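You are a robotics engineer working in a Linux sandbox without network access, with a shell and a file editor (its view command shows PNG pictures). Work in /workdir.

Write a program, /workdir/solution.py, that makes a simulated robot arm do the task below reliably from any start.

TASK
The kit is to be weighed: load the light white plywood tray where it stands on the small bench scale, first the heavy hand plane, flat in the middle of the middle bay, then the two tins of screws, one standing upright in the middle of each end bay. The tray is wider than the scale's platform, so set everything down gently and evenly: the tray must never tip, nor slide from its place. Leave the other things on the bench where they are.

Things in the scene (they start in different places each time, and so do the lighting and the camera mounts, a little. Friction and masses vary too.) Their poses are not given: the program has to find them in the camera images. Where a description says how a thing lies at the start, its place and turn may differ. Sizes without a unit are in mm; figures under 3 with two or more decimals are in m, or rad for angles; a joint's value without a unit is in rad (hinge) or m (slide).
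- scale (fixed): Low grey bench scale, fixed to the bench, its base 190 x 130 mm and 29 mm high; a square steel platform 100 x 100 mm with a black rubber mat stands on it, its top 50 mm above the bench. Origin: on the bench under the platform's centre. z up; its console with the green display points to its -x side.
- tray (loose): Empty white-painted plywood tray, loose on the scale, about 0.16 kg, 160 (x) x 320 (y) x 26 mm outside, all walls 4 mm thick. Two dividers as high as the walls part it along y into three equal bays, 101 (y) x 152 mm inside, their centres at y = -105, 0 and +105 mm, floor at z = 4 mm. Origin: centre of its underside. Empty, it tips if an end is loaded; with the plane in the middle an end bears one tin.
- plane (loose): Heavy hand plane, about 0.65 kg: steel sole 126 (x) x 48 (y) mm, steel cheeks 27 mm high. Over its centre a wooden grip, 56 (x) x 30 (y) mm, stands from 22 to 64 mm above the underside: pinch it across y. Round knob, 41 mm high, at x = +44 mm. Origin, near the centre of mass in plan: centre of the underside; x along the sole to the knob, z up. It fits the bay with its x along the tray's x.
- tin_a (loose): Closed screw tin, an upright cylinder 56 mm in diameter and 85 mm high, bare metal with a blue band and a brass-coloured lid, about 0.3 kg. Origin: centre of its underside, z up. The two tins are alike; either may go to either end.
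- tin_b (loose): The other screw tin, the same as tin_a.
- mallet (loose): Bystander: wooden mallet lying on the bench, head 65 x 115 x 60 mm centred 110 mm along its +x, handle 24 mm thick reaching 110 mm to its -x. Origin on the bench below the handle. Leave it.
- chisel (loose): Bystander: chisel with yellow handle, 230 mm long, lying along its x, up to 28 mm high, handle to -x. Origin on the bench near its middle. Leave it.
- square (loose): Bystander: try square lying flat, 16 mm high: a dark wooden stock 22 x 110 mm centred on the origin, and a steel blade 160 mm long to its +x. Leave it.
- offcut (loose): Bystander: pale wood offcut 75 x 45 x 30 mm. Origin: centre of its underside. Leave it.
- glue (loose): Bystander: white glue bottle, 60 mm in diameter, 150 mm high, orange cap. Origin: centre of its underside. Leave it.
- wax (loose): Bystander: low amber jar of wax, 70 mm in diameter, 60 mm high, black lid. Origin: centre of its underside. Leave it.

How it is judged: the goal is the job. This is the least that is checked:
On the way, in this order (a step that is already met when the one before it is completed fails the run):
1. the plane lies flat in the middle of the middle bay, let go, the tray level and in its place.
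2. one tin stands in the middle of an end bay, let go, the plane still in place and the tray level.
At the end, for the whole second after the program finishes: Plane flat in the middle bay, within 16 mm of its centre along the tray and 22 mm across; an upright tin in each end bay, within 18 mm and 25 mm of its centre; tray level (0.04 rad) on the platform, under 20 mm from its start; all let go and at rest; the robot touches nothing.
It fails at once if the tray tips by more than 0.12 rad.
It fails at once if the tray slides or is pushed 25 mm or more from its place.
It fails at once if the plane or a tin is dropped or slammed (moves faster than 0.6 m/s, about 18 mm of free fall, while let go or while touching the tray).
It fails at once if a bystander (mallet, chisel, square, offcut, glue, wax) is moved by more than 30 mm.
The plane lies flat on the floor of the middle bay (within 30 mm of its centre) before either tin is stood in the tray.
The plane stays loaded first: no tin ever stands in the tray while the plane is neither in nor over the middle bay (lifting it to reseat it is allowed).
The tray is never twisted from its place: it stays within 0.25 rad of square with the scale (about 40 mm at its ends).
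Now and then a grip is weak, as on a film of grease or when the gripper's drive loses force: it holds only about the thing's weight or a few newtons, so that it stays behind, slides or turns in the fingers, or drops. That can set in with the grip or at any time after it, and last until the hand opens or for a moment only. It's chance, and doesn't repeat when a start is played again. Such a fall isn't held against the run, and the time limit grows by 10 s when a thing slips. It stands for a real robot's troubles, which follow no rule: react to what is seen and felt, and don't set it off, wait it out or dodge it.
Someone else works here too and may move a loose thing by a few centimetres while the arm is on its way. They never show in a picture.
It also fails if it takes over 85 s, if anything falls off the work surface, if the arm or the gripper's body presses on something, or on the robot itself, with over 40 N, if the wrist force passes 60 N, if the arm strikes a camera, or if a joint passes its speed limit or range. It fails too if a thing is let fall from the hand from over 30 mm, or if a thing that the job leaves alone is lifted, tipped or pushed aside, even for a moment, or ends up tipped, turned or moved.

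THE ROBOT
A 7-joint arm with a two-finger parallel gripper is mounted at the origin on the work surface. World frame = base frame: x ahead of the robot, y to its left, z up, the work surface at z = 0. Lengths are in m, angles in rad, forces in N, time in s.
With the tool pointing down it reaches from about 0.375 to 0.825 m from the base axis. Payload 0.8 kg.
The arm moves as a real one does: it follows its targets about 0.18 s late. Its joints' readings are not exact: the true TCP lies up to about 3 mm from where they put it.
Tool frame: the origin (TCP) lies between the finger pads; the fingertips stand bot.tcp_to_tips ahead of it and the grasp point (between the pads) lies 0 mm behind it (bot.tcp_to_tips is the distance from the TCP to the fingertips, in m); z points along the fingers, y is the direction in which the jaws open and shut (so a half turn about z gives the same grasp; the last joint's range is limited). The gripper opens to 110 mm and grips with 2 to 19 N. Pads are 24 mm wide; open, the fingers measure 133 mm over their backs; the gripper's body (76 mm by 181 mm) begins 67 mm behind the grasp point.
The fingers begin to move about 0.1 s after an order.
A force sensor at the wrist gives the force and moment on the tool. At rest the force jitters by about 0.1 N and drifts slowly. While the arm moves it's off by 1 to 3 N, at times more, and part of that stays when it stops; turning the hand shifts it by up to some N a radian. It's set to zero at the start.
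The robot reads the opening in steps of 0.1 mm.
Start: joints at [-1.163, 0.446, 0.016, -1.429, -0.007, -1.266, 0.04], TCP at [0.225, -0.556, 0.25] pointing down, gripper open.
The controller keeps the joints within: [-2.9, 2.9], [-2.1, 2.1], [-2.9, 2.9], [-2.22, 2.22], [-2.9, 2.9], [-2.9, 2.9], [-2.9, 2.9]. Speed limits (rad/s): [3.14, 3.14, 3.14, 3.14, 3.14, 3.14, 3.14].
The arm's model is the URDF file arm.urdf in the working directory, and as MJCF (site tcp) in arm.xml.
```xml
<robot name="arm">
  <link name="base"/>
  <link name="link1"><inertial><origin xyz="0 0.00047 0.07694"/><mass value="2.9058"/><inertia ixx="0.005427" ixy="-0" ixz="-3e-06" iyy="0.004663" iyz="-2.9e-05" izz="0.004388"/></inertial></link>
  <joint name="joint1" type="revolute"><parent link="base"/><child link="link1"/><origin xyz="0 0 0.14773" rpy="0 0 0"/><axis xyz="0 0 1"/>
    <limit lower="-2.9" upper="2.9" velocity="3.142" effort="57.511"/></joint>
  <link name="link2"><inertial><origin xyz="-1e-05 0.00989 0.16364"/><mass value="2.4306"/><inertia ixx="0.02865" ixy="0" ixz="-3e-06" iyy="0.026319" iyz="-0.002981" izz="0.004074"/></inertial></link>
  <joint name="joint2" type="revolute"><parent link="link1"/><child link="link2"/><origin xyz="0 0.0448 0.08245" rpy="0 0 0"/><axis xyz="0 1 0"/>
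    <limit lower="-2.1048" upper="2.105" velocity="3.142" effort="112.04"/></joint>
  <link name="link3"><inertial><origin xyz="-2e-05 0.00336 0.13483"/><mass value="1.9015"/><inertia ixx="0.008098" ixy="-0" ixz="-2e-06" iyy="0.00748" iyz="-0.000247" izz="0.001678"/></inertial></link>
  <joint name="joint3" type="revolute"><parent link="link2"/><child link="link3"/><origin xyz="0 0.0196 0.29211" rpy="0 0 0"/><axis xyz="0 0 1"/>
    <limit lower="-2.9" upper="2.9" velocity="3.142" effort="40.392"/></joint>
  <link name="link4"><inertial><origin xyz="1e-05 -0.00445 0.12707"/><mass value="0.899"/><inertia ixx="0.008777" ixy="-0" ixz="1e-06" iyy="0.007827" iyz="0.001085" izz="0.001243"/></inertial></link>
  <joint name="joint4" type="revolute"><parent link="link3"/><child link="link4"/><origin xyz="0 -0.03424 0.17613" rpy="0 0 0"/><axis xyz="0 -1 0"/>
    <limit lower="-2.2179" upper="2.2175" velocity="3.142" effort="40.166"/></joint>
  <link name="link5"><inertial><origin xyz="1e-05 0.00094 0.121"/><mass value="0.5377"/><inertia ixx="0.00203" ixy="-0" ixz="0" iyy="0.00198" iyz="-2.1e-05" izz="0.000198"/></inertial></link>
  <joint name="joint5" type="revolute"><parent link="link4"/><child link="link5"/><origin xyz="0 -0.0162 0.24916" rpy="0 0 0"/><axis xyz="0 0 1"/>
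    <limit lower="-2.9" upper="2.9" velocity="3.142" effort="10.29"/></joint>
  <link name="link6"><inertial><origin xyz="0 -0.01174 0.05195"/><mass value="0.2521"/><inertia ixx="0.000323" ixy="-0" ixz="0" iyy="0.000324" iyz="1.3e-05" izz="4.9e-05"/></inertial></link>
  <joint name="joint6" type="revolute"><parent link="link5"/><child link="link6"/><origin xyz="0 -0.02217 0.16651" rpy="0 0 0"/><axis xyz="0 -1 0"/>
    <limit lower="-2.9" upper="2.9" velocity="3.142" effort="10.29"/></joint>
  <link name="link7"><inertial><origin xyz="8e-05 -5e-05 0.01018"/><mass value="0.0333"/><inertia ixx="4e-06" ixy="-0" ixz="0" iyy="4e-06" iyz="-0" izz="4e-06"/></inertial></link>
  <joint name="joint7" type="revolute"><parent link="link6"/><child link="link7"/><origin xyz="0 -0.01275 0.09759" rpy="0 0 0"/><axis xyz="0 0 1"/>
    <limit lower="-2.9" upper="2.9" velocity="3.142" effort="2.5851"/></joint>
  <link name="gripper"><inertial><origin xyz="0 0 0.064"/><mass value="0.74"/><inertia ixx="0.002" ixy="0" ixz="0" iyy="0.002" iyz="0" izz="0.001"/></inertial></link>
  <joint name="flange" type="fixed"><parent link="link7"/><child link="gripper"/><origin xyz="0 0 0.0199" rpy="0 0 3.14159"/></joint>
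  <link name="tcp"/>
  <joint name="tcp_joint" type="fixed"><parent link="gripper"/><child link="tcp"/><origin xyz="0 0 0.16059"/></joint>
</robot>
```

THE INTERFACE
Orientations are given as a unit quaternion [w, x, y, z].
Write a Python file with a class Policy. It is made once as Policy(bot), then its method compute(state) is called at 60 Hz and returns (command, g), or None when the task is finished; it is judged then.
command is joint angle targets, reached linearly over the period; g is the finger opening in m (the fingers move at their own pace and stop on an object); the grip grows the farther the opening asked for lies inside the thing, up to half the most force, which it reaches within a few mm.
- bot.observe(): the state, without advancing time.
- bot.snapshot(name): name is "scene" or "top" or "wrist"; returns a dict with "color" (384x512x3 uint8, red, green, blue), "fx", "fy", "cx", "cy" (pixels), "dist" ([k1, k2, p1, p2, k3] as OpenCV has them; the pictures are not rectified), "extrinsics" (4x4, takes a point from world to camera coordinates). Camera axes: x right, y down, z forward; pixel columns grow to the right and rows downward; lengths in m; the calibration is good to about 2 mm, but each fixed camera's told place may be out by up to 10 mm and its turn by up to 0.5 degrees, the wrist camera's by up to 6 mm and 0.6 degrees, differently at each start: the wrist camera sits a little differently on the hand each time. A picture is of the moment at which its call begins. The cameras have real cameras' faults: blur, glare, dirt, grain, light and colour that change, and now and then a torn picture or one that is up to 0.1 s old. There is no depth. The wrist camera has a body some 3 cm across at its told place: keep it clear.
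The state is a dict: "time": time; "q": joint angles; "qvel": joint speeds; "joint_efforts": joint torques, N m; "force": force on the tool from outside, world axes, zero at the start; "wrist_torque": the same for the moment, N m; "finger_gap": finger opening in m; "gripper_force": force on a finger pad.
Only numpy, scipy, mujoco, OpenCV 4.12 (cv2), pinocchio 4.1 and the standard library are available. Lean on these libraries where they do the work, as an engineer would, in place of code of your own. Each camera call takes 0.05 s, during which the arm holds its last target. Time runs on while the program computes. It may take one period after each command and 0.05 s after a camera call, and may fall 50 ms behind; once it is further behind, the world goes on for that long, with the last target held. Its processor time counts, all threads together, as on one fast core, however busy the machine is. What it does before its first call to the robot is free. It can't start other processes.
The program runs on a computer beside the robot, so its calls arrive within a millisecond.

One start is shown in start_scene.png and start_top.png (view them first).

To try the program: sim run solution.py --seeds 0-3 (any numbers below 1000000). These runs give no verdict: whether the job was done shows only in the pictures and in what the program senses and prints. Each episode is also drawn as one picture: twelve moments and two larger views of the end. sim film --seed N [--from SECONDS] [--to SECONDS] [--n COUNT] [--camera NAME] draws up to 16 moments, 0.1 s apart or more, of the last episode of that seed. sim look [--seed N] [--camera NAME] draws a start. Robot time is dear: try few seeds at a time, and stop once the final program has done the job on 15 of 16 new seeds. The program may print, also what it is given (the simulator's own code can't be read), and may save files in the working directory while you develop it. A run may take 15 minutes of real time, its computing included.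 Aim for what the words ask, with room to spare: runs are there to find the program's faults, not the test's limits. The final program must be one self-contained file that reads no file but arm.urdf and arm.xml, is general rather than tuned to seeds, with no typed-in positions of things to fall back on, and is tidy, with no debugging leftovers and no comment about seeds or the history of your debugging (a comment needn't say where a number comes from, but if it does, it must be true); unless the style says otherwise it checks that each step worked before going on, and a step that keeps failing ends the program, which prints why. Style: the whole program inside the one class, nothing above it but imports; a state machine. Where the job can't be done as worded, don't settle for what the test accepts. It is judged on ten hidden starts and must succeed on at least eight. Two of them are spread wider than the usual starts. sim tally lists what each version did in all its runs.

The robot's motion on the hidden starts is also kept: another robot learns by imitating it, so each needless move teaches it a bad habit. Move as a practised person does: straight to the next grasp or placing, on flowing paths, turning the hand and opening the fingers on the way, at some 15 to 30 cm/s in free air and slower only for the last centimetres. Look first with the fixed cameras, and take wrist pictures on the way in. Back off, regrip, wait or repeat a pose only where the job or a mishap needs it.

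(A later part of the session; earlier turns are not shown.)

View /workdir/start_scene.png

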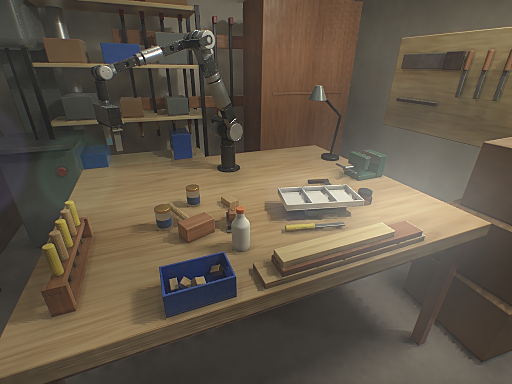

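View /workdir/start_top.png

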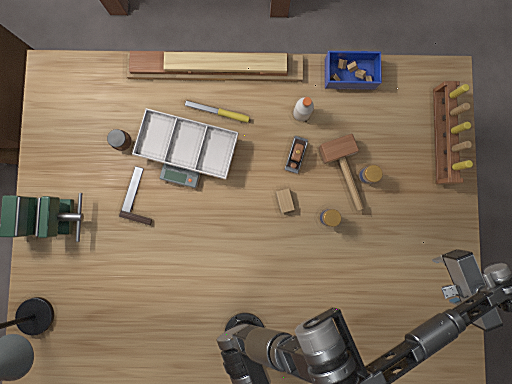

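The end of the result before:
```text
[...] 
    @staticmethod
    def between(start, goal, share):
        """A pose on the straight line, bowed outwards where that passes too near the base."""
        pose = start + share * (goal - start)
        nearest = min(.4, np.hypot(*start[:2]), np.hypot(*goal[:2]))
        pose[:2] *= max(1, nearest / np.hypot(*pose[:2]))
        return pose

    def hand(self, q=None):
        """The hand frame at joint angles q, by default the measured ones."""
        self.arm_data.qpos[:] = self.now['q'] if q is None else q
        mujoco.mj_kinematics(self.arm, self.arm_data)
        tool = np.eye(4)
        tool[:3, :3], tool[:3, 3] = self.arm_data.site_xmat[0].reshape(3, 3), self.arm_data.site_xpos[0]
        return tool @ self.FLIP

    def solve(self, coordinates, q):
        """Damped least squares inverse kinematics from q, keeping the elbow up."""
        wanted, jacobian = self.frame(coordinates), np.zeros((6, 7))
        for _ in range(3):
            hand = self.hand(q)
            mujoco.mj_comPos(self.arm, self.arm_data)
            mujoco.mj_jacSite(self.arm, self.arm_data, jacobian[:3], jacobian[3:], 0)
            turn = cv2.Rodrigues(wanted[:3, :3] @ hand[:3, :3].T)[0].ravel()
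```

```bash
cd /workdir && wc -l solution.py && sed -n 1,470p solution.py
```

```bash
cd /workdir && sed -n 470,1000p solution.py; cat dev/reach.py; sim tally
```

```text
946 solution.py
import itertools

import cv2
import mujoco
import numpy as np
from scipy.ndimage import gaussian_filter1d
from scipy.spatial import ConvexHull


class Policy:
    """Loads the tray on the scale: the plane in the middle bay, then a tin in each end bay.

    A state machine. Each state is a generator that yields once per control period and
    returns the name of the next state:

        survey -> choose -> reach -> grip -> carry -> release -> choose ... -> finish
        a thing is dropped, missed or not where expected -> search -> choose
        a grip weakens soon after the lift -> carry (back to the bench) -> release -> choose

    Things are found by ray casting painted solid models and correlating them with the
    pictures. Their poses are 4x4 matrices. A hand pose is (x, y, z, yaw, pitch) of a frame
    at the TCP with z up the fingers, y along the jaws and x towards the wrist camera.
    """

    # Colours relative to the bench, as log ratios: brightness, blue - yellow, red - green.
    # 'any' parts hide what is behind them but are not matched; 'unseen' parts only take up room.
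    PAINT = {'bench': (0, 0, 0), 'white': (.2, .25, -.12), 'steel': (-.25, .28, -.11),
             'rosewood': (-.75, .15, 0), 'beech': (-.3, -.07, .1), 'brass': (-.1, -.26, .04),
             'blue': (-.35, .55, -.2), 'tinplate': (0, .06, -.02), 'orange': (-.1, -.25, .28),
             'mallet': (-.22, -.08, .11), 'finger': (-.25, .08, -.03), 'pad': (-.35, .42, -.25),
             'any': (np.nan,) * 3, 'unseen': (np.nan,) * 3}
    CHANNELS = np.float32([[1 / 3, 1 / 3, 1 / 3], [-.5, -.5, 1], [1, -1, 0]])
    CHANNEL_WEIGHT = np.float32([.25, 1, 1.5])

    # Parts in mm: boxes (paint, x0, x1, y0, y1, z0, z1), upright cylinders (paint, r, x, z0, z1).
    # The scale's console and the plane's knob are unpainted and doubled, so either way round fits.
    TIN = [('tinplate', 27.5, 0, 0, 14), ('blue', 27.5, 0, 14, 45), ('tinplate', 27.5, 0, 45, 72),
           ('brass', 27.5, 0, 72, 81), ('brass', 26.5, 0, 81, 85)]
    SHAPES = {
        'tray': [('white', -80, 80, -160, 160, 0, 4), ('any', -130, 130, -70, 70, -50, -21),
                 *[('white', x - 2, x + 2, -160, 160, 4, 26) for x in (-78, 78)],
                 *[('white', -76, 76, y - 2, y + 2, 4, 26) for y in (-158, -52.5, 52.5, 158)]],
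        'plane': [('steel', -63, 63, -24, 24, 0, 6), ('rosewood', -49, 49, -20, 20, 6, 22),
                  ('steel', -46, 46, 20, 24, 6, 27), ('steel', -46, 46, -24, -20, 6, 27),
                  ('beech', -25, 25, -13, 13, 22, 56), ('beech', -23, 23, -11, 11, 56, 64),
                  ('brass', 7, 0, 64, 66), ('any', 11, 44, 22, 41), ('any', 11, -44, 22, 41)],
        'tin_a': TIN,
        'tin_b': TIN,
        'glue': [('white', 30, 0, 0, 110), ('white', 20, 0, 110, 130), ('orange', 15, 0, 130, 150)],
        'mallet': [('mallet', -32, 32, -57, 57, 0, 60)],
        'hand': [('any', -13, 19, -90, 90, 67, 80), ('unseen', -38, 38, -91, 91, 67, 160),
                 ('unseen', 38, 104, -42, 10, 120, 165), ('unseen', 45, 0, 160, 330)]}
    FINGER = [('pad', -10, 10, 0, 3, -8, 19), ('finger', -11, 11, 3, 8, -10, 19),
              ('any', -13, 13, 3, 12, 19, 67)]

    TINS = ('tin_a', 'tin_b')
    WIDTH = {'plane': .030, 'tin_a': .056, 'tin_b': .056}
    GRASP_HEIGHT = {'plane': .046, 'tin_a': .058, 'tin_b': .058}
    WEIGHT = {'plane': 6.4, 'tin_a': 2.9, 'tin_b': 2.9}
    PLATFORM, FLOOR, BAY_PITCH = .050, .004, .105
    CLUTTER = .060            # the height of what is passed over without being located
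    GLUE_HEIGHT = .150        # and of the bottle, should it not be found
    BODY_HEIGHT = .045        # the lowest that the body and camera of a leaning hand may go
    MARGIN = .028             # room kept when passing over things
    SPARE = .030              # how much wider than a thing the fingers open
    SPEED, CREEP, ACCEL = .27, .013, .7
    JOINT_SPEED = 1.8
    TURN_RADIUS = .15         # path length counted for a radian of hand turn
    GATE = .050               # the last stretch, entered only when lined up with what is seen
    OVERTRAVEL = .008         # how far below its expected rest a load is lowered to feel the floor
    FAIR_MATCH, GOOD_MATCH, SURE_MATCH, BEYOND_DOUBT = .45, .55, .72, .84
    TRIES = 6
    PERIOD = 1 / 60
    FLIP = np.diag([1., -1, -1, 1])    # hand frame <-> tool frame

    def __init__(self, bot):
        cv2.setNumThreads(1)
        self.bot = bot
        self.arm = mujoco.MjModel.from_xml_path('arm.xml')
        self.arm_data = mujoco.MjData(self.arm)
        self.build_world()
        self.lens_maps = {}
        self.hand_eye = None          # (told, corrected) pose of the wrist camera on the hand
        self.poses = {}               # where the things that are not in the hand are believed to be
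        self.homes = {}               # where each load last stood on the bench, and the tray's place
        self.sightings = {name: [] for name in self.SHAPES}    # recent poses from the wrist camera
        self.seen_at = -np.inf        # time of the last of them
        self.tries = dict.fromkeys(self.WIDTH, 0)
        self.thing = None             # the load being dealt with
        self.bay = None               # its bay: -1, 0 or 1, or None for its home on the bench
        self.held = None              # its pose in the hand frame, while gripped
        self.doubtful = None          # a fallen load that is not seen well enough to leave as it lies
        self.slides = 0               # how often it has been seen to move in this grip
        self.now = self.q = self.target = self.opening = None
        self.velocity = np.zeros(5)
        self.forces = []
        self.state = self.survey()

    def compute(self, state):
        self.now = state
        self.forces = self.forces[-29:] + [np.array(state['force'])]
        if self.q is None:
            self.q = np.array(state['q'])
            self.target = self.coordinates(self.hand(self.q))
            self.opening = state['finger_gap']
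        while True:
            try:
                next(self.state)
            except StopIteration as change:
                if change.value is None:
                    return None
                self.state = getattr(self, change.value)()
            else:
                self.q = self.solve(self.target, self.q)
                return self.q, self.opening

    # ------------------------------------------------------------------ states

    def survey(self):
        """Locate everything with the fixed cameras and check the wrist camera's mount."""
        for _ in range(self.TRIES):
            views = [self.look('top'), self.look('scene')]
            self.poses = {}
            for name in ('glue', *self.TINS, 'plane', 'tray', 'mallet'):
                pose, _ = self.locate(name, views, [self.stances(name, self.PLATFORM * (name == 'tray'))])
                if pose is not None:
                    self.poses[name] = pose
            missing = [name for name in ('tray', *self.WIDTH) if name not in self.poses]
            if not missing:
                self.calibrate_wrist()
                return 'choose'
            yield from self.wait(.3)
        return self.give_up(f'cannot find {", ".join(missing)}')

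    def choose(self):
        """Take up the first part of the job that is not done."""
        yield from ()    # this state takes no time
        if 'tray' in self.homes and self.distance(self.poses['tray'], self.homes['tray']) > .02:
            return self.give_up('the tray has left its place')
        job = self.next_job()
        if job is None:
            return 'finish'
        self.thing, self.bay = job
        return 'reach' if self.may_try() else None

    def reach(self):
        """Bring the open fingers round the thing, following it with the wrist camera."""
        name, expected, start = self.thing, self.poses[self.thing], self.target.copy()
        choice = self.choose_grasp()
        if choice is None:
            return self.give_up(f'no room or reach to grasp {name}')
        grasp, opening, room = choice

        def goal():
            return self.coordinates(self.poses[name] @ grasp)

        def watch():
            view = self.look('wrist')
            if self.track(view, name, (.054, .054, 0, .36)):
                self.refresh(view, [other for other in self.on_bench() if other != name
                                    and self.distance(self.poses[other], self.poses[name]) < .15])
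                cramped = self.clearance(goal(), opening, ignore=name) < min(.01, room - .006)
                if self.steady(name) and (cramped or self.distance(self.poses[name], expected) > .035):
                    return 'it has moved'

        def check(remaining):
            if opening > self.opening or self.span(self.target - start) > .1 or remaining < .1:
                self.opening = opening
            if np.linalg.norm(self.felt()) > 8:
                return 'bumped into something'

        outcome = yield from self.travel(goal, check, watch, lambda: self.steady(name), opening)
        if outcome == 'arrived':
            return 'grip'
        self.report(f'reaching for {name}: {outcome}')
        if outcome == 'it has moved':
            return 'choose'
        self.halt()
        yield from self.rise(self.target[2] + .04)
        return 'search'

    def grip(self):
        """Close the fingers, check the width and force of the grip, and see how the thing sits."""
        name = self.thing
        yield from self.wait(.3, lambda: self.hand()[2, 3] < self.target[2] + .006)
        self.opening = self.WIDTH[name] - .02
        yield from self.wait(.9, lambda: self.now['gripper_force'] > 7)
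        if abs(self.now['finger_gap'] - self.WIDTH[name]) > .004 or self.now['gripper_force'] < 5:
            self.report(f'no firm grip on {name}')
            return 'search'
        self.halt()
        self.target[2] += .001    # closing presses the thing down a little
        pose = self.poses.pop(name)
        if name not in self.homes or pose[2, 3] < .001:
            self.homes[name] = self.frame((*pose[:2, 3], 0, self.coordinates(pose)[3], 0))
        held = np.linalg.inv(self.hand()) @ pose
        self.held = self.frame((held[0, 3], 0, held[2, 3], 0, np.arctan2(held[0, 2], held[2, 2])))
        self.sightings[name], self.slides, self.doubtful = [], 0, None
        yield
        held, score = self.fit_held(self.look('wrist'), (.006, 0, 0, 0))
        if score > self.GOOD_MATCH:
            self.held = held
        elif pose[2, 2] < .9:
            self.report(f'{name} does not lie in the fingers as expected')
            self.held = None
            return 'search'
        return 'carry'

    def carry(self):
        """Take the thing to its place and lower it until its weight is borne."""
        name, weight, slides = self.thing, self.WEIGHT[self.thing], self.slides
        turn = self.choose_placing()
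        if turn is None and self.bay is not None:
            self.bay = None
            turn = self.choose_placing()
        if turn is None:
            return self.give_up(f'no room or reach to set down {name}')
        doubt = .012 if slides else .006

        def goal():
            spot = self.destination() @ self.frame((0, 0, -self.OVERTRAVEL, turn, 0))
            return self.coordinates(spot @ np.linalg.inv(self.held))

        def height():
            return (self.hand() @ self.held)[2, 3] - self.destination()[2, 3]

        def watch():
            view = self.look('wrist')
            if self.distance(view['hand'], self.poses['tray']) < .18:
                self.track(view, 'tray', (.012, .012, 0, .05) if self.steady('tray') else (.042, .042, 0, .3))
            self.track_held(view)

        def check(remaining):
            if self.now['finger_gap'] < self.WIDTH[name] - (.002 if self.now['gripper_force'] < .5 else .008):
                return 'slipped out of the fingers'
            landing, slid = remaining < self.GATE + .03, self.slides > slides
            if landing and self.felt()[2] > (.55 * weight if height() < doubt + .002 else weight + 2):
                return 'arrived'
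            if not landing and self.bay is not None and (slid or self.now['gripper_force'] < 5):
                back = self.distance(self.hand(), self.homes[name])
                if back < min(.12, self.distance(self.hand(), self.destination())):
                    return 'is loose in the fingers, setting it back'
                if slid:
                    return 'has shifted in the fingers'

        outcome = yield from self.travel(goal, check, watch, lambda: self.bay is None or self.steady('tray'),
                                         creep=self.OVERTRAVEL + doubt)
        if outcome == 'arrived':
            self.halt()
            if height() > .01:
                yield
                self.track_held(self.look('wrist'))
            if height() <= .01:
                return 'release'
            outcome = 'was stopped above its place'
        self.report(f'{name} {outcome}')
        if outcome == 'slipped out of the fingers':
            if self.velocity[2] < 0:    # do not follow it down and jab it
                self.halt()
                self.target[2] += .025
            self.held, self.doubtful = None, name
            return 'search'
        if outcome == 'is loose in the fingers, setting it back':
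            self.bay = None
        elif outcome != 'has shifted in the fingers':
            if not self.may_try():
                return None
            yield from self.rise(self.target[2] + .06)
            self.find_tray(self.look('wrist'))
        return 'carry'

    def release(self):
        """Let go, look again at what is on the bench, and check where the thing stands."""
        name = self.thing
        x, y, _, yaw, _ = self.coordinates(self.hand() @ self.held)
        self.poses[name], self.held = self.frame((x, y, self.destination()[2, 3], yaw, 0)), None
        self.opening = self.WIDTH[name] + self.SPARE
        yield
        if self.bay is not None:
            self.homes.setdefault('tray', self.poses['tray'])
            self.refresh(self.look('top'), self.on_bench())
        yield from self.wait(.8, lambda: self.now['finger_gap'] > self.WIDTH[name] + .012)
        if not self.confirm(name):
            self.report(f'{name} is not seen where it was let go')
            return 'search'
        if self.bay is not None:
            across, along = self.bay_offset(name, self.bay) * 1000
            self.report(f'{name} set down, {along:+.0f} mm along and {across:+.0f} mm across its bay')
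        return 'choose'

    def search(self):
        """Open the hand and find the thing again, however it has come to rest."""
        name = self.thing
        self.opening = self.WIDTH[name] + self.SPARE
        self.poses.pop(name, None)
        self.sightings[name] = []
        yield from self.brake()
        yield from self.wait(.8, lambda: self.now['finger_gap'] > self.opening - .005)
        leans = (.17,) if name == 'plane' else (np.pi / 2, .45, 1.15, 2)
        groups = [self.stances(name, level, *way) for way in [(0, 0), *itertools.product(leans, (0, np.pi))]
                  for level in (0, self.PLATFORM + self.FLOOR)]
        for height in (.2, .26, .32, None):
            view = self.look('wrist')
            if 'tray' in self.homes and self.distance(view['hand'], self.poses['tray']) < .18:
                self.find_tray(view)
            self.refresh(view, [other for other in self.poses if other != 'tray'])
            pose, score = self.locate(name, [view], groups, self.GOOD_MATCH)
            if pose is not None and (score > self.SURE_MATCH or height != .2):
                self.poses[name] = pose
                if score > self.BEYOND_DOUBT:
                    self.doubtful = None
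                return 'choose'
            if height is not None:
                if pose is None:
                    pose, _ = self.locate(name, [self.look('top'), self.look('scene')], groups[:6])
                place = self.target[:2] if pose is None else pose[:2, 3]
                place = place * np.clip(np.hypot(*place), .4, .75) / np.hypot(*place)
                yield from self.travel(lambda: np.array([*place, height, self.target[3], 0]))
                yield from self.settle()
        return self.give_up(f'cannot find {name} lying in a way that it can be picked up')

    def finish(self):
        """Lift the hand clear and check that the last load has stayed in place."""
        yield from self.rise(max(self.target[2], self.PLATFORM + .14))
        if not self.confirm(self.thing):
            return 'search' if self.may_try() else None
        if self.next_job():
            return 'choose'
        self.report('the tray is loaded')

    def may_try(self):
        self.tries[self.thing] += 1
        if self.tries[self.thing] > self.TRIES:
            self.give_up(f'{self.thing} is not loaded after {self.TRIES} tries')
        return self.tries[self.thing] <= self.TRIES

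    def give_up(self, reason):
        self.report(f'stopped: {reason}')

    def report(self, text):
        print(f'{self.now["time"]:5.1f} s  {text}')

    # ------------------------------------------------------------------ the job

    def bay_pose(self, bay):
        return self.poses['tray'] @ self.frame((0, bay * self.BAY_PITCH, self.FLOOR, 0, 0))

    def destination(self):
        return self.homes[self.thing] if self.bay is None else self.bay_pose(self.bay)

    def bay_offset(self, name, bay):
        """A thing's offset from the middle of a bay: across and along the tray."""
        return (np.linalg.inv(self.bay_pose(bay)) @ self.poses[name])[:2, 3]

    def underside(self, name, pose):
        """The height of a thing's lowest point."""
        half_length, height = (.028, .085) if name in self.TINS else (.063, 0)
        return pose[2, 3] - half_length * np.hypot(*pose[2, :2]) + min(0, height * pose[2, 2])

    def on_bench(self):
        return [name for name, pose in self.poses.items() if self.underside(name, pose) < .04]

    def in_bay(self, name, bay, within=(.08, .053)):
        return name not in self.on_bench() and all(abs(self.bay_offset(name, bay)) < within)

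    def seated(self, name, bay):
        return name != self.doubtful and self.in_bay(name, bay, (.014, .010)) and self.poses[name][2, 2] > .995

    def next_job(self):
        """The next (thing, bay), or None. The far end is filled first: no tin passes over a tin."""
        # With one end loaded, the tray would tip if the plane were lifted to reseat it.
        ends_loaded = sum(self.in_bay(tin, bay) for tin in self.TINS for bay in (-1, 1))
        if not self.seated('plane', 0) and not (ends_loaded == 1 and self.in_bay('plane', 0)):
            return 'plane', 0
        loose = [tin for tin in self.TINS if not (self.seated(tin, 1) or self.seated(tin, -1))]
        if not loose:
            return None
        tin = min(loose, key=lambda name: (name in self.on_bench(), name != self.thing,
                                           self.distance(self.poses[name], self.poses['tray'])))
        free = [bay for bay in (-1, 1) if not any(self.in_bay(o, bay) for o in self.TINS if o != tin)]
        return tin, max(free, key=lambda bay: (
            self.in_bay(tin, bay), self.distance(self.bay_pose(bay), self.poses[tin])))

    def stances(self, name, level, lean=0., first_turn=0.):
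        """A thing's poses over half a turn, centred on the origin, leaning, and resting on a level."""
        pose = self.frame((-.0425 * np.sin(lean) * (name in self.TINS), 0, 0, 0, lean))
        pose[2, 3] = level - self.underside(name, pose)
        count = 1 if name in (*self.TINS, 'glue') and not lean else 8
        return [self.frame((0, 0, 0, first_turn + i * np.pi / 8, 0)) @ pose for i in range(count)]

    def turns(self, pose, free):
        """Turns about a pose's z to try: any, starting from the hand's, or else the two square ones."""
        if free:
            return self.target[3] - self.coordinates(pose)[3] + np.arange(36) * np.pi / 18
        return 0, np.pi

    def choose_grasp(self):
        """(Hand in the thing's frame, opening, room): with room to spare and little turning.

        A fallen tin is taken with the hand leaning part of the way towards its lid, so that it
        can be stood up by leaning the hand the other way.
        """
        name, pose = self.thing, self.poses[self.thing]
        lean, options = self.coordinates(pose)[4], []
        best_height = self.GRASP_HEIGHT[name]
        if abs(lean) > .5:
            # Turned half round, the camera goes down as the tin is stood up, which leaves less choice.
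            ways = [(turn, share, height) for turn, shares in ((0, (.5, .33, .17, 0)), (np.pi, (.5, .33)))
                    for share in shares for height in (best_height, best_height - .013)]
        else:
            ways = [(turn, 1, best_height) for turn in self.turns(pose, name in self.TINS and abs(lean) < .01)]
        for (turn, share, height), spare in itertools.product(ways, (self.SPARE, .018)):
            grasp = self.frame((0, 0, height, turn, (share - 1) * lean * np.cos(turn)))
            goal = self.coordinates(pose @ grasp)
            room = self.clearance(goal, self.WIDTH[name] + spare, ignore=name)
            cost = self.turning(goal) + 150 * (self.MARGIN - room) - 100 * spare - 30 * height - 5 * share
            if room > 0:
                options.append((cost, goal, (grasp, self.WIDTH[name] + spare, room)))
        return self.cheapest(options)

    def choose_placing(self):
        """The thing's turn at its destination: with room to spare and little turning."""
        spot, options = self.destination(), []
        for turn in self.turns(spot, self.thing in self.TINS):
            goal = self.coordinates(spot @ self.frame((0, 0, 0, turn, 0)) @ np.linalg.inv(self.held))
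            room = self.clearance(goal, self.WIDTH[self.thing] + self.SPARE, ignore=self.thing)
            if room > 0:
                options.append((self.turning(goal) + 150 * max(0, .015 - room), goal, turn))
        return self.cheapest(options)

    def turning(self, goal):
        """The cost of a hand turn, and of leaving the wrist wound up for work at the tray."""
        x, y = self.poses['tray'][:2, 3]
        to_come = .9 if self.thing == 'plane' and self.held is None else .4
        return abs(goal[3] - self.target[3]) + to_come * abs(self.wrap(goal[3] - np.arctan2(y, x)))

    def cheapest(self, options):
        """Of (cost, hand pose, choice), the cheapest choice that the arm can reach smoothly."""
        for _, goal, choice in sorted(options, key=lambda option: option[0]):
            start, above = self.target + (0, 0, .05, 0, 0), goal + (0, 0, .08, 0, 0)
            q = self.q
            for pose in [self.between(start, above, share) for share in np.linspace(0, 1, 12)] + [goal]:
                q, last = self.solve(pose, q), q
                if np.abs(self.hand(q) - self.frame(pose)).max() > .003 or np.abs(q - last).max() > .7:
                    break
            else:
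                if np.abs(q).max() < 2.7:
                    return choice
        return None

    # ------------------------------------------------------------------ motion

    def travel(self, goal, check=None, watch=None, ready=None, opening=0., creep=0.):
        """Follow an arch to goal(), which may shift as watch() takes pictures on the way.

        The last GATE of it waits for ready(), and the last `creep` is taken slowly. Returns
        'arrived', 'cannot be lined up', or the first answer of watch() or check(path left).
        """
        start, aim = self.target.copy(), goal()
        length, share, height, limit = self.plan(start, aim, opening, creep, (self.GATE + .02) * bool(ready))
        heading = np.r_[(aim - start)[:2] * share[1], height[1] - height[0]] / length[1]
        planned_z, done, speed = aim[2], 0., max(0, heading @ self.velocity[:3])
        self.forces = self.forces[-1:]
        self.now = self.bot.observe()
        clock = moved_at = self.now['time'] - self.PERIOD
        next_picture, joint_rate = clock + .1, 0
        while True:
            remaining = length[-1] - done
            if check and (outcome := check(remaining)):
                return outcome
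```

```text
                return outcome
            if clock - moved_at > (1.2 if remaining > 0 else .3 if creep else -1):
                self.velocity[:] = 0
                return 'cannot be lined up' if remaining > 0 else 'arrived'

            # The target is held during a picture, so it is sent half that time ahead first.
            picture = bool(watch) and self.now['time'] >= next_picture and remaining > creep + .012
            dt = np.clip(self.now['time'] + .025 * picture - clock, .001, .07)
            clock = self.now['time'] + .025 * picture

            error = goal() - aim
            error[3] = self.wrap(error[3])
            aim = aim + error * min(dt / .12, .15 * dt / (self.span(error) + 1e-9))
            allowed = np.interp(done, length, limit)
            if joint_rate > self.JOINT_SPEED:
                allowed = min(allowed, speed * self.JOINT_SPEED / joint_rate)
            if ready and remaining > self.GATE - .012 and not (ready() and self.span(error) < .005):
                allowed = min(allowed, np.sqrt(2 * self.ACCEL * max(0, remaining - self.GATE)))
            speed = min(speed + self.ACCEL * dt, max(allowed, speed - 4 * self.ACCEL * dt))
            done += speed * dt
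            if speed > 0 and remaining > 0:
                moved_at = clock

            part = np.interp(done, length, share)
            target = self.between(start, aim, part)
            target[2] = np.interp(done, length, height) + part * (aim[2] - planned_z)
            self.velocity, self.target, q = (target - self.target) / dt, target, self.q
            yield
            joint_rate = np.abs(self.q - q).max() / dt
            if picture:
                next_picture = self.now['time'] + .2
                if outcome := watch():
                    return outcome

    def plan(self, start, goal, opening, creep, descent):
        """A taut, rounded arch over what lies between two hand poses, ending in a vertical descent.

        Returns samples of path length, share of the way across, height and speed limit.
        """
        across = max(self.span((goal - start) * [1, 1, 0, 1, 1]), .004)
        if across < .012 and (self.held is None or abs(start[2] - goal[2]) > .02):
            roof = [(across, start[2] + .3 * (goal[2] - start[2]))]
        else:
            hang = self.bot.tcp_to_tips if self.held is None else np.linalg.norm(self.held[:3, 3])
            clutter = self.CLUTTER if 'glue' in self.poses else self.GLUE_HEIGHT
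            points = [(0, -1), (across, -1)]    # two points far below, to close the convex hull
            for share in np.linspace(0, 1, int(across / .02) + 2):
                pose = self.between(start, goal, share)
                pose[2] = clutter + self.MARGIN + hang
                while (room := self.clearance(pose, max(opening, self.opening))) < self.MARGIN - .002:
                    pose[2] += np.clip(self.MARGIN - room, .006, .02)
                points.append((share * across, max(pose[2], start[2] * (share == 0),
                                                   (goal[2] + descent) * (share == 1))))
            roof = np.array(points)[np.sort(ConvexHull(points).vertices)[2:]]
        corners = np.vstack([(0, start[2]), roof, (across, goal[2])])

        knots = np.r_[0, np.cumsum(np.linalg.norm(np.diff(corners, axis=0), axis=1))]
        even = np.linspace(0, knots[-1], int(knots[-1] / .002) + 3)
        path = np.column_stack([np.interp(even, knots, column) for column in corners.T])
        path = np.pad(path, ((50, 50), (0, 0)), mode='reflect', reflect_type='odd')
        path = gaussian_filter1d(path, 12, axis=0)[50:-50]

        length = np.r_[0, np.cumsum(np.linalg.norm(np.diff(path, axis=0), axis=1))]
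        bend = np.linalg.norm(np.gradient(np.gradient(path, length, axis=0), length, axis=0), axis=1)
        limit = np.minimum(self.SPEED, np.sqrt(1.5 * self.ACCEL / (bend + 1e-6)))
        last_speed = self.CREEP if creep else .03
        limit = np.minimum(limit, last_speed + 3.5 * np.maximum(0, length[-1] - creep - length))
        braking = limit ** 2 + 2 * self.ACCEL * length
        limit = np.sqrt(np.minimum.accumulate(braking[::-1])[::-1] - 2 * self.ACCEL * length)
        return length, path[:, 0] / across, path[:, 1], limit

    def rise(self, height):
        """Go straight up and come to rest."""
        goal = np.r_[self.target[:2], height, self.target[3:]]
        yield from self.travel(lambda: goal)
        yield from self.settle()

    def halt(self):
        """Stop where the hand is, which trails its target."""
        self.target = self.coordinates(self.hand())
        self.velocity[:] = 0

    def brake(self):
        while self.span(self.velocity) > .01:
            self.velocity *= .75
            self.target = self.target + self.velocity * self.PERIOD
            yield
        self.velocity[:] = 0

    def settle(self):
        yield from self.wait(.5, lambda: np.abs(self.now['qvel']).max() < .03)

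    def wait(self, seconds, until=None):
        end = self.now['time'] + seconds
        while self.now['time'] < end and not (until and until()):
            yield

    def felt(self):
        """The change of wrist force within the last half second, which leaves out the sensor's drift."""
        return np.mean(self.forces[-2:], axis=0) - np.median(self.forces[:-8] or self.forces, axis=0)

    # ------------------------------------------------------------------ kinematics

    @staticmethod
    def frame(coordinates):
        x, y, z, yaw, pitch = coordinates
        c, s, cp, sp = np.cos(yaw), np.sin(yaw), np.cos(pitch), np.sin(pitch)
        return np.array([[c * cp, -s, c * sp, x], [s * cp, c, s * sp, y], [-sp, 0, cp, z], [0, 0, 0, 1]])

    def coordinates(self, frame):
        """The inverse of frame(), with the yaw nearest the hand's."""
        near = 0 if self.target is None else self.target[3]
        yaw = near + self.wrap(np.arctan2(-frame[0, 1], frame[1, 1]) - near)
        return np.array([*frame[:3, 3], yaw, np.arctan2(-frame[2, 0], frame[2, 2])])

    @staticmethod
    def wrap(angle):
        return (angle + np.pi) % (2 * np.pi) - np.pi

    @staticmethod
    def distance(a, b):
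        return np.linalg.norm(a[:2, 3] - b[:2, 3])

    def span(self, step):
        """The length of a step in hand coordinates."""
        return np.linalg.norm(np.r_[step[:3], self.TURN_RADIUS * step[3:]])

    @staticmethod
    def between(start, goal, share):
        """A pose on the straight line, bowed outwards where that passes too near the base."""
        pose = start + share * (goal - start)
        nearest = min(.4, np.hypot(*start[:2]), np.hypot(*goal[:2]))
        pose[:2] *= max(1, nearest / np.hypot(*pose[:2]))
        return pose

    def hand(self, q=None):
        """The hand frame at joint angles q, by default the measured ones."""
        self.arm_data.qpos[:] = self.now['q'] if q is None else q
        mujoco.mj_kinematics(self.arm, self.arm_data)
        tool = np.eye(4)
        tool[:3, :3], tool[:3, 3] = self.arm_data.site_xmat[0].reshape(3, 3), self.arm_data.site_xpos[0]
        return tool @ self.FLIP

    def solve(self, coordinates, q):
        """Damped least squares inverse kinematics from q, keeping the elbow up."""
        wanted, jacobian = self.frame(coordinates), np.zeros((6, 7))
        for _ in range(3):
            hand = self.hand(q)
            mujoco.mj_comPos(self.arm, self.arm_data)
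            mujoco.mj_jacSite(self.arm, self.arm_data, jacobian[:3], jacobian[3:], 0)
            turn = cv2.Rodrigues(wanted[:3, :3] @ hand[:3, :3].T)[0].ravel()
            drift = -.01 * q * (np.arange(7) == 2)
            error = np.r_[wanted[:3, 3] - hand[:3, 3], turn] - jacobian @ drift
            step = drift + jacobian.T @ np.linalg.solve(jacobian @ jacobian.T + 1e-4 * np.eye(6), error)
            q = np.clip(q + step, self.arm.jnt_range[:, 0] + .02, self.arm.jnt_range[:, 1] - .02)
        return q

    # ------------------------------------------------------------------ solid models

    def build_world(self):
        """A MuJoCo model of the things and the hand, for casting rays and measuring room."""
        spec, paints = mujoco.MjSpec(), []

        def add_parts(body, parts):
            for paint, *mm in parts:
                size = np.divide(mm, 1000)
                if len(size) == 6:
                    low, high = size[::2], size[1::2]
                    shape = dict(type=mujoco.mjtGeom.mjGEOM_BOX, pos=(low + high) / 2, size=(high - low) / 2)
                else:
                    radius, x, low, high = size
                    shape = dict(type=mujoco.mjtGeom.mjGEOM_CYLINDER, pos=(x, 0, (low + high) / 2),
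                                 size=(radius, (high - low) / 2, 0))
                body.add_geom(group=int(paint == 'unseen'), margin=self.MARGIN, **shape)
                paints.append(paint)

        for name, parts in self.SHAPES.items():
            body = spec.worldbody.add_body(name=name)
            body.add_freejoint(name=name)
            add_parts(body, parts)
        for quat in ((1, 0, 0, 0), (0, 0, 0, 1)):
            finger = spec.body('hand').add_body(quat=quat)
            finger.add_joint(type=mujoco.mjtJoint.mjJNT_SLIDE, axis=(0, 1, 0))
            add_parts(finger, self.FINGER)
        self.world = spec.compile()
        self.layout = mujoco.MjData(self.world)
        # A ray that hits nothing reports geom -1, which picks the bench at the end of these tables.
        self.paint_name = np.array(paints + ['bench'])
        self.paint = np.float32([self.PAINT[paint] for paint in self.paint_name])
        self.owner = np.array([self.world.body(i).name for i in self.world.body_rootid[self.world.geom_bodyid]]
                              + ['bench'])

    def arrange(self, poses, gap):
        for i, name in enumerate(self.SHAPES):
            joint = self.layout.joint(name).qpos
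            if name in poses:
                joint[:3] = poses[name][:3, 3]
                mujoco.mju_mat2Quat(joint[3:], poses[name][:3, :3].ravel())
            else:
                joint[:3] = i, 0, -9
        self.layout.qpos[-2:] = gap / 2
        mujoco.mj_kinematics(self.world, self.layout)

    def corners(self, parts):
        """The corners of the boxes round the chosen parts, as last arranged."""
        geoms = np.flatnonzero(parts)
        local = self.world.geom_aabb[geoms, None, 3:] * (2 * np.indices((2, 2, 2)).reshape(3, 8).T - 1)
        turned = local @ self.layout.geom_xmat[geoms].reshape(-1, 3, 3).transpose(0, 2, 1)
        return (turned + self.layout.geom_xpos[geoms, None]).reshape(-1, 3)

    def with_hand(self, hand):
        held = {} if self.held is None else {self.thing: hand @ self.held}
        return {**self.poses, **held, 'hand': hand}

    def separation(self, some, others):
        """The least distance, up to MARGIN, between two sets of parts, as last arranged."""
        mujoco.mj_collision(self.world, self.layout)
        pairs = {(a, b) for a, b in self.layout.contact.geom.tolist()
                 if some[a] and others[b] or some[b] and others[a]}
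        return min((mujoco.mj_geomDistance(self.world, self.layout, a, b, self.MARGIN, None)
                    for a, b in pairs), default=self.MARGIN)

    def clearance(self, coordinates, gap, ignore=None):
        """The room, up to MARGIN, between the hand with its load and the other things."""
        poses = self.with_hand(self.frame(coordinates))
        poses.pop(ignore, None)
        self.arrange(poses, gap)
        moving = (self.owner == 'hand') | (self.owner == self.thing) & (self.held is not None)
        over_bench = self.corners(self.paint_name == 'unseen')[:, 2].min() - self.BODY_HEIGHT
        return min(self.separation(moving, ~moving), over_bench)

    # ------------------------------------------------------------------ vision

    def look(self, camera):
        """Take a picture, rectify it and turn it into log colour channels."""
        hand, gap = self.hand(), self.now['finger_gap']
        shot = self.bot.snapshot(camera)
        self.now = self.bot.observe()
        lens = np.array([[shot['fx'], 0, shot['cx']], [0, shot['fy'], shot['cy']], [0, 0, 1]])
        if camera not in self.lens_maps:
            self.lens_maps[camera] = cv2.initUndistortRectifyMap(
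                lens, np.array(shot['dist']), None, lens, shot['color'].shape[1::-1], cv2.CV_16SC2)
        image = cv2.remap(shot['color'], *self.lens_maps[camera], cv2.INTER_LINEAR,
                          borderMode=cv2.BORDER_REPLICATE)
        image = cv2.log(cv2.GaussianBlur(image.astype(np.float32), (0, 0), 1) + 12)
        image = cv2.transform(image, self.CHANNEL_WEIGHT[:, None] * self.CHANNELS)
        place = np.linalg.inv(shot['extrinsics'])
        if camera == 'wrist' and self.hand_eye:
            told, corrected = self.hand_eye
            hand = place @ np.linalg.inv(told)
            place = hand @ corrected
        return dict(image=image, place=place, project=lens @ np.linalg.inv(place)[:3], hand=hand, gap=gap)

    def calibrate_wrist(self):
        """Correct the wrist camera's told place by where it sees the finger pads."""
        for _ in range(3):
            view = self.look('wrist')
            hand = view['hand']
            seen, score = self.fit(view, 'hand', hand, (.012, .012, .006, 0))
            if score > self.FAIR_MATCH:
                break
        else:
            seen = hand
        self.hand_eye = np.linalg.inv(hand) @ view['place'], np.linalg.inv(seen) @ view['place']

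    def template(self, view, others, name, pose, rays, outline=False):
        """Points on and round a thing with their expected colours, from a rays x rays grid.

        What other things hide is left out. With `outline`, only points at colour edges are kept.
        """
        self.arrange({**others, name: pose}, view['gap'])
        project, eye = view['project'], view['place'][:3, 3]
        mine = (self.owner == name) & np.isfinite(self.paint[:, 0])
        box = self.corners(mine) @ project[:, :3].T + project[:, 3]
        if box[:, 2].min() < .02:
            return None
        low, high = (box[:, :2] / box[:, 2:]).min(0), (box[:, :2] / box[:, 2:]).max(0)
        border, area = (.11 if outline else .22) * (high - low).min(), np.prod(high - low)
        low = np.maximum(low - border, 2)
        high = np.minimum(high + border, np.array(view['image'].shape[1::-1]) - 3)
        if np.prod(np.maximum(high - low, 0)) < .5 * area:
            return None

        pitch = np.sqrt(np.prod(high - low)) / rays
        u, v = np.meshgrid(np.arange(low[0], high[0], pitch), np.arange(low[1], high[1], pitch))
        rows, columns = u.shape
        # Rows and columns are staggered, so that straight edges are sampled finer than the grid.
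        u = u + pitch * (np.arange(rows)[:, None] * .618 % 1 - .5)
        v = v + pitch * (np.arange(columns) * .618 % 1 - .5)
        directions = np.c_[u.ravel(), v.ravel(), np.ones(u.size)] @ np.linalg.inv(project[:, :3]).T
        geom, depth, normal = np.empty(u.size, np.int32), np.empty(u.size), np.zeros(3 * u.size)
        mujoco.mj_multiRay(self.world, self.layout, eye, directions.ravel(), np.uint8([1, 0, 0, 0, 0, 0]),
                           True, -1, geom, depth, normal, u.size, 3.)
        own = mine[geom]
        if own.sum() < .08 * u.size:
            return None
        # Bare tinplate mirrors the bench from its sides, but looks grey where it faces up.
        colour, upward = self.paint[geom], np.abs(normal[2::3])
        colour[(self.paint_name[geom] == 'tinplate') & (upward > .7)] = self.PAINT['steel']
        colour[:, 0] -= .3 * (geom >= 0) * (1 - upward)

        away, nearest = cv2.distanceTransformWithLabels(
            np.uint8(~own).reshape(u.shape), cv2.DIST_L2, 3, labelType=cv2.DIST_LABEL_PIXEL)
        own_depth = depth[own][nearest.ravel() - 1]
        around = ~own & (away.ravel() <= max(border / pitch, 1.5))
        on_tray = (self.owner == 'tray')[geom] & np.isfinite(colour[:, 0]) & (depth > own_depth)
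        keep = own | max(around & (geom < 0), around & on_tray, key=np.sum)
        if outline:
            steps = cv2.morphologyEx(np.nan_to_num(colour).reshape(rows, columns, 3), cv2.MORPH_GRADIENT,
                                     np.ones((3, 3), np.uint8))
            keep &= steps.max(2).ravel() > .1
        if keep.sum() < 20:
            return None
        colour = colour[keep] * self.CHANNEL_WEIGHT
        colour -= colour.mean(0)
        return eye + directions[keep] * own_depth[keep, None], colour / (np.linalg.norm(colour) + 1e-6)

    @staticmethod
    def match(view, template, pivot, moves):
        """A template's correlation with the picture after each move (x, y, z, yaw) of the pivot frame."""
        points, colour = template
        local = np.float32(np.c_[(points - pivot[:3, 3]) @ pivot[:3, :3], np.ones(len(points))].T)
        moved = np.tile(np.eye(4), (len(moves), 1, 1))
        moved[:, :3, 3] = moves[:, :3]
        moved[:, 0, 0] = moved[:, 1, 1] = np.cos(moves[:, 3])
        moved[:, 1, 0], moved[:, 0, 1] = np.sin(moves[:, 3]), -np.sin(moves[:, 3])
        cameras = np.float32(view['project'] @ pivot @ moved).transpose(1, 0, 2).reshape(-1, 4)
        u, v, w = (cameras @ local).reshape(3, len(moves), -1)
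        w = np.maximum(w, 1e-3)
        seen = cv2.remap(view['image'], u / w, v / w, cv2.INTER_LINEAR, borderMode=cv2.BORDER_REPLICATE)
        seen = seen.reshape(len(moves), -1)
        mean = seen @ np.tile(np.eye(3, dtype=np.float32) / len(points), (len(points), 1))
        spread = np.einsum('ij,ij->i', seen, seen) - len(points) * (mean ** 2).sum(1)
        return seen @ colour.ravel() / np.sqrt(np.maximum(spread, 0) + len(points) * .025 ** 2)

    def fit(self, view, name, pose, reach, hinge=None):
        """The best (pose, score) within about `reach` (x, y, z, turn) of a pose, coarse to fine.

        It is moved along the world's axes and turned about the vertical, or else moved along
        the axes of the frame `hinge` and turned about its z.
        """
        step, scores = np.array([.006, .006, .006, .05 if name == 'tray' else .12]), []
        counts = np.ceil(np.divide(reach, step) - 1e-6)
        if name in (*self.TINS, 'glue') and hinge is None and pose[2, 2] > .99:
            counts[3] = 0
        for rays, rounds, outline in ((20 if name == 'tray' else 13, 1, False), (26, 2, False), (52, 3, True)):
            template = self.template(view, self.with_hand(view['hand']), name, pose, rays, outline)
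            if template is None:
                return pose, 0.
            pivot = self.frame((*template[0].mean(0), 0, 0)) if hinge is None else hinge
            best = np.zeros(4)
            for _ in range(rounds):
                moves = best + (np.indices((2 * counts + 1).astype(int)).reshape(4, -1).T - counts) * step
                score = self.match(view, template, pivot, moves)
                best, step, counts = moves[score.argmax()], step * .65, np.minimum(counts, 1)
            scores.append(score.max())
            pose = pivot @ self.frame((*best, 0)) @ np.linalg.inv(pivot) @ pose
        return pose, float(np.mean(scores[1:]))

    def sweep(self, view, name, stances, count):
        """The likeliest few poses of a thing, over all of the arm's reach that is in view."""
        pitch, level = {'tray': .03, 'mallet': .02}.get(name, .014), self.underside(name, stances[0])
        cells = np.mgrid[.1:.9:pitch, -.7:.7:pitch].reshape(2, -1).T
        pixels = np.c_[cells, np.full(len(cells), level + .03), np.ones(len(cells))] @ view['project'].T
        half_image = np.array(view['image'].shape[1::-1]) / 2
        off_centre = np.abs(pixels[:, :2] / np.maximum(pixels[:, 2:], 1e-3) / half_image - 1).max(1)
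        keep = (off_centre < 1) & (abs(np.hypot(*cells.T) - .6) < .3) & self.possible(name, cells, level)
        if not keep.any():
            return []
        cells = cells[keep]
        centre = cells[off_centre[keep].argmin()]
        under = {'tray': self.poses['tray']} if name != 'tray' and level > .04 else {}
        moves = np.c_[cells - centre, np.zeros((len(cells), 2))]
        scores = np.zeros((len(stances), len(cells)))
        for i, stance in enumerate(stances):
            template = self.template(view, under, name, self.frame((*centre, 0, 0, 0)) @ stance, 10)
            if template is not None:
                scores[i] = self.match(view, template, np.eye(4), moves)
        found, least = [], max(.2, .7 * scores.max())
        while len(found) < count and scores.max() > least:
            i, cell = np.unravel_index(scores.argmax(), scores.shape)
            found.append(self.frame((*cells[cell], 0, 0, 0)) @ stances[i])
            scores[:, np.linalg.norm(cells - cells[cell], axis=1) < .06] = 0
        return found

    def locate(self, name, views, groups, least=FAIR_MATCH):
        """A thing's (pose or None, score) among groups of stances: each view proposes, all judge."""
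        best, best_score = None, least
        for view in views:
            for stances in groups:
                for guess in self.sweep(view, name, stances, 3):
                    pose, score = self.fit(view, name, guess, (.018, .018, 0, .6 if name in self.TINS else .24))
                    fits = [(pose, score) if other is view else self.fit(other, name, pose, (.042, .024, 0, .1))
                            for other in views]
                    scores = [score for _, score in fits]
                    # Leaning on something is the less likely way to rest.
                    score = (max(scores) + np.mean(scores)) / 2 - .04 * (.01 < abs(pose[2, 2]) < .999)
                    if score > best_score and self.plausible(name, pose):
                        best, best_score = fits[0][0] if scores[0] > .8 * max(scores) else pose, score
                    if best_score > self.SURE_MATCH:
                        break
            if best_score > self.SURE_MATCH:
                break
        return best, best_score

    def possible(self, name, places, level):
        """For places (x, y), whether a thing could rest there on a level, given the others."""
        free = np.ones(len(places), bool)
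        for other, pose in self.poses.items():
            offsets = (places - pose[:2, 3]) @ pose[:2, :2]
            if other == 'tray' and name != 'tray':
                free &= (abs(offsets) < (.08, .16)).all(1) == (level > .04)
            elif name not in (other, 'tray'):
                free &= np.linalg.norm(places - pose[:2, 3], axis=1) > .035
        return free

    def plausible(self, name, pose):
        """Whether a thing could rest in a pose: in a free place, and not through the tray."""
        if not self.possible(name, (pose @ (0, 0, .04, 1))[None, :2], self.underside(name, pose))[0]:
            return False
        if name == 'tray' or 'tray' not in self.poses:
            return True
        self.arrange({'tray': self.poses['tray'], name: pose}, 0)
        return self.separation(self.owner == name, self.paint_name == 'white') > -.012

    def refresh(self, view, names):
        """Follow things that may have been moved a little since they were last seen."""
        for name in names:
            seen, score = self.fit(view, name, self.poses[name], (.042, .042, 0, .12))
            if score > self.GOOD_MATCH and self.plausible(name, seen):
                self.poses[name] = seen

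    def find_tray(self, view):
        """Measure the tray afresh, after it may have been knocked or mistaken."""
        self.sightings['tray'] = []
        seen, _ = self.locate('tray', [view], [self.stances('tray', self.PLATFORM)], self.SURE_MATCH)
        if seen is not None:
            half_turns = np.round((self.coordinates(seen)[3] - self.coordinates(self.poses['tray'])[3]) / np.pi)
            self.poses['tray'] = seen @ self.frame((0, 0, 0, half_turns * np.pi, 0))

    def confirm(self, name):
        """Whether the wrist camera sees a thing close to where it is believed to be."""
        for _ in range(3):
            seen, score = self.fit(self.look('wrist'), name, self.poses[name], (.018, .018, 0, .12))
            if score > self.FAIR_MATCH:
                self.poses[name] = seen
                return True
        return False

    def track(self, view, name, reach):
        """Update a thing's pose to the middle one of its last sightings. Returns whether it was seen."""
        seen, score = self.fit(view, name, self.poses[name], reach)
        if score < (self.GOOD_MATCH if name == 'tray' else self.FAIR_MATCH) or not self.plausible(name, seen):
            return False
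        recent = self.sightings[name] = self.sightings[name][-6 if name == 'tray' else -2:] + [seen]
        self.poses[name] = min(recent[::-1], key=lambda pose: sum(self.distance(pose, o) for o in recent))
        self.seen_at = self.now['time']
        return True

    def steady(self, name):
        """Whether sightings agree on a thing's pose. For a load the latest must, and be fresh."""
        agree = [self.distance(self.poses[name], pose) < .005 for pose in self.sightings[name]]
        return sum(agree) >= 2 and (name == 'tray' or agree[-1] and self.now['time'] - self.seen_at < .5)

    def fit_held(self, view, reach):
        """The held thing's (pose in the hand, score). `reach` is forwards, up, 0, and about the jaws."""
        hand = view['hand']
        hinge = self.frame((*self.coordinates(hand)[:4], 0))[:, [0, 2, 1, 3]]
        seen, score = self.fit(view, self.thing, hand @ self.held, reach, hinge)
        return np.linalg.inv(hand) @ seen, score

    def track_held(self, view):
        """Follow the held thing if it has plainly slid down or swung between the pads."""
        held, score = self.fit_held(view, (0, .036, 0, .48))
        if score > max(self.GOOD_MATCH, self.fit_held(view, (0, 0, 0, 0))[1] + .09):
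            self.held = held
            self.slides += 1
from off import *
D=pickle.load(open('data/s1.pkl','rb'));p=Policy(Bot(D));p.compute(D['st']);P=dict(p.poses)
for r in(.36,.375,.385,.4,.5,.7,.8,.825,.84):
    o=''
    for az in(-1.1,-.7,-.3):
        for n in('plane','tin_a'):
            ok=0
            for yaw in np.arange(6)*np.pi/6:
                p.poses={'tray':P['tray'],n:p.frame((r*np.cos(az),r*np.sin(az),0,yaw,0))};p.thing=n;ok+=p.choose_grasp() is not None
            o+=' %d'%ok
    print(r,o)
version 1, dev/cap.py: 12 runs, on seeds 0-11; peak wrist force 0 N, highest fall 0 mm, largest shift of a thing to be left alone 0 mm
version 2, dev/probe.py: 1 runs, on seeds 0; peak wrist force 10 N, highest fall 0 mm, largest shift of a thing to be left alone 0 mm
version 3, dev/logged.py: 4 runs, on seeds 1-4; peak wrist force 12 N, highest fall 0 mm, largest shift of a thing to be left alone 0 mm
version 4, dev/logged.py: 8 runs, on seeds 5-12; peak wrist force 14 N, highest fall 0 mm, largest shift of a thing to be left alone 0 mm
version 5, dev/logged.py: 4 runs, on seeds 5-8; peak wrist force 13 N, highest fall 70 mm, largest shift of a thing to be left alone 2 mm
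version 6, dev/logged.py: 4 runs, on seeds 13-16; peak wrist force 15 N, highest fall 46 mm, largest shift of a thing to be left alone 5 mm
version 7, dev/logged.py: 4 runs, on seeds 17-20; peak wrist force 9 N, highest fall 49 mm, largest shift of a thing to be left alone 82 mm
The program as it stands hasn't run.
```

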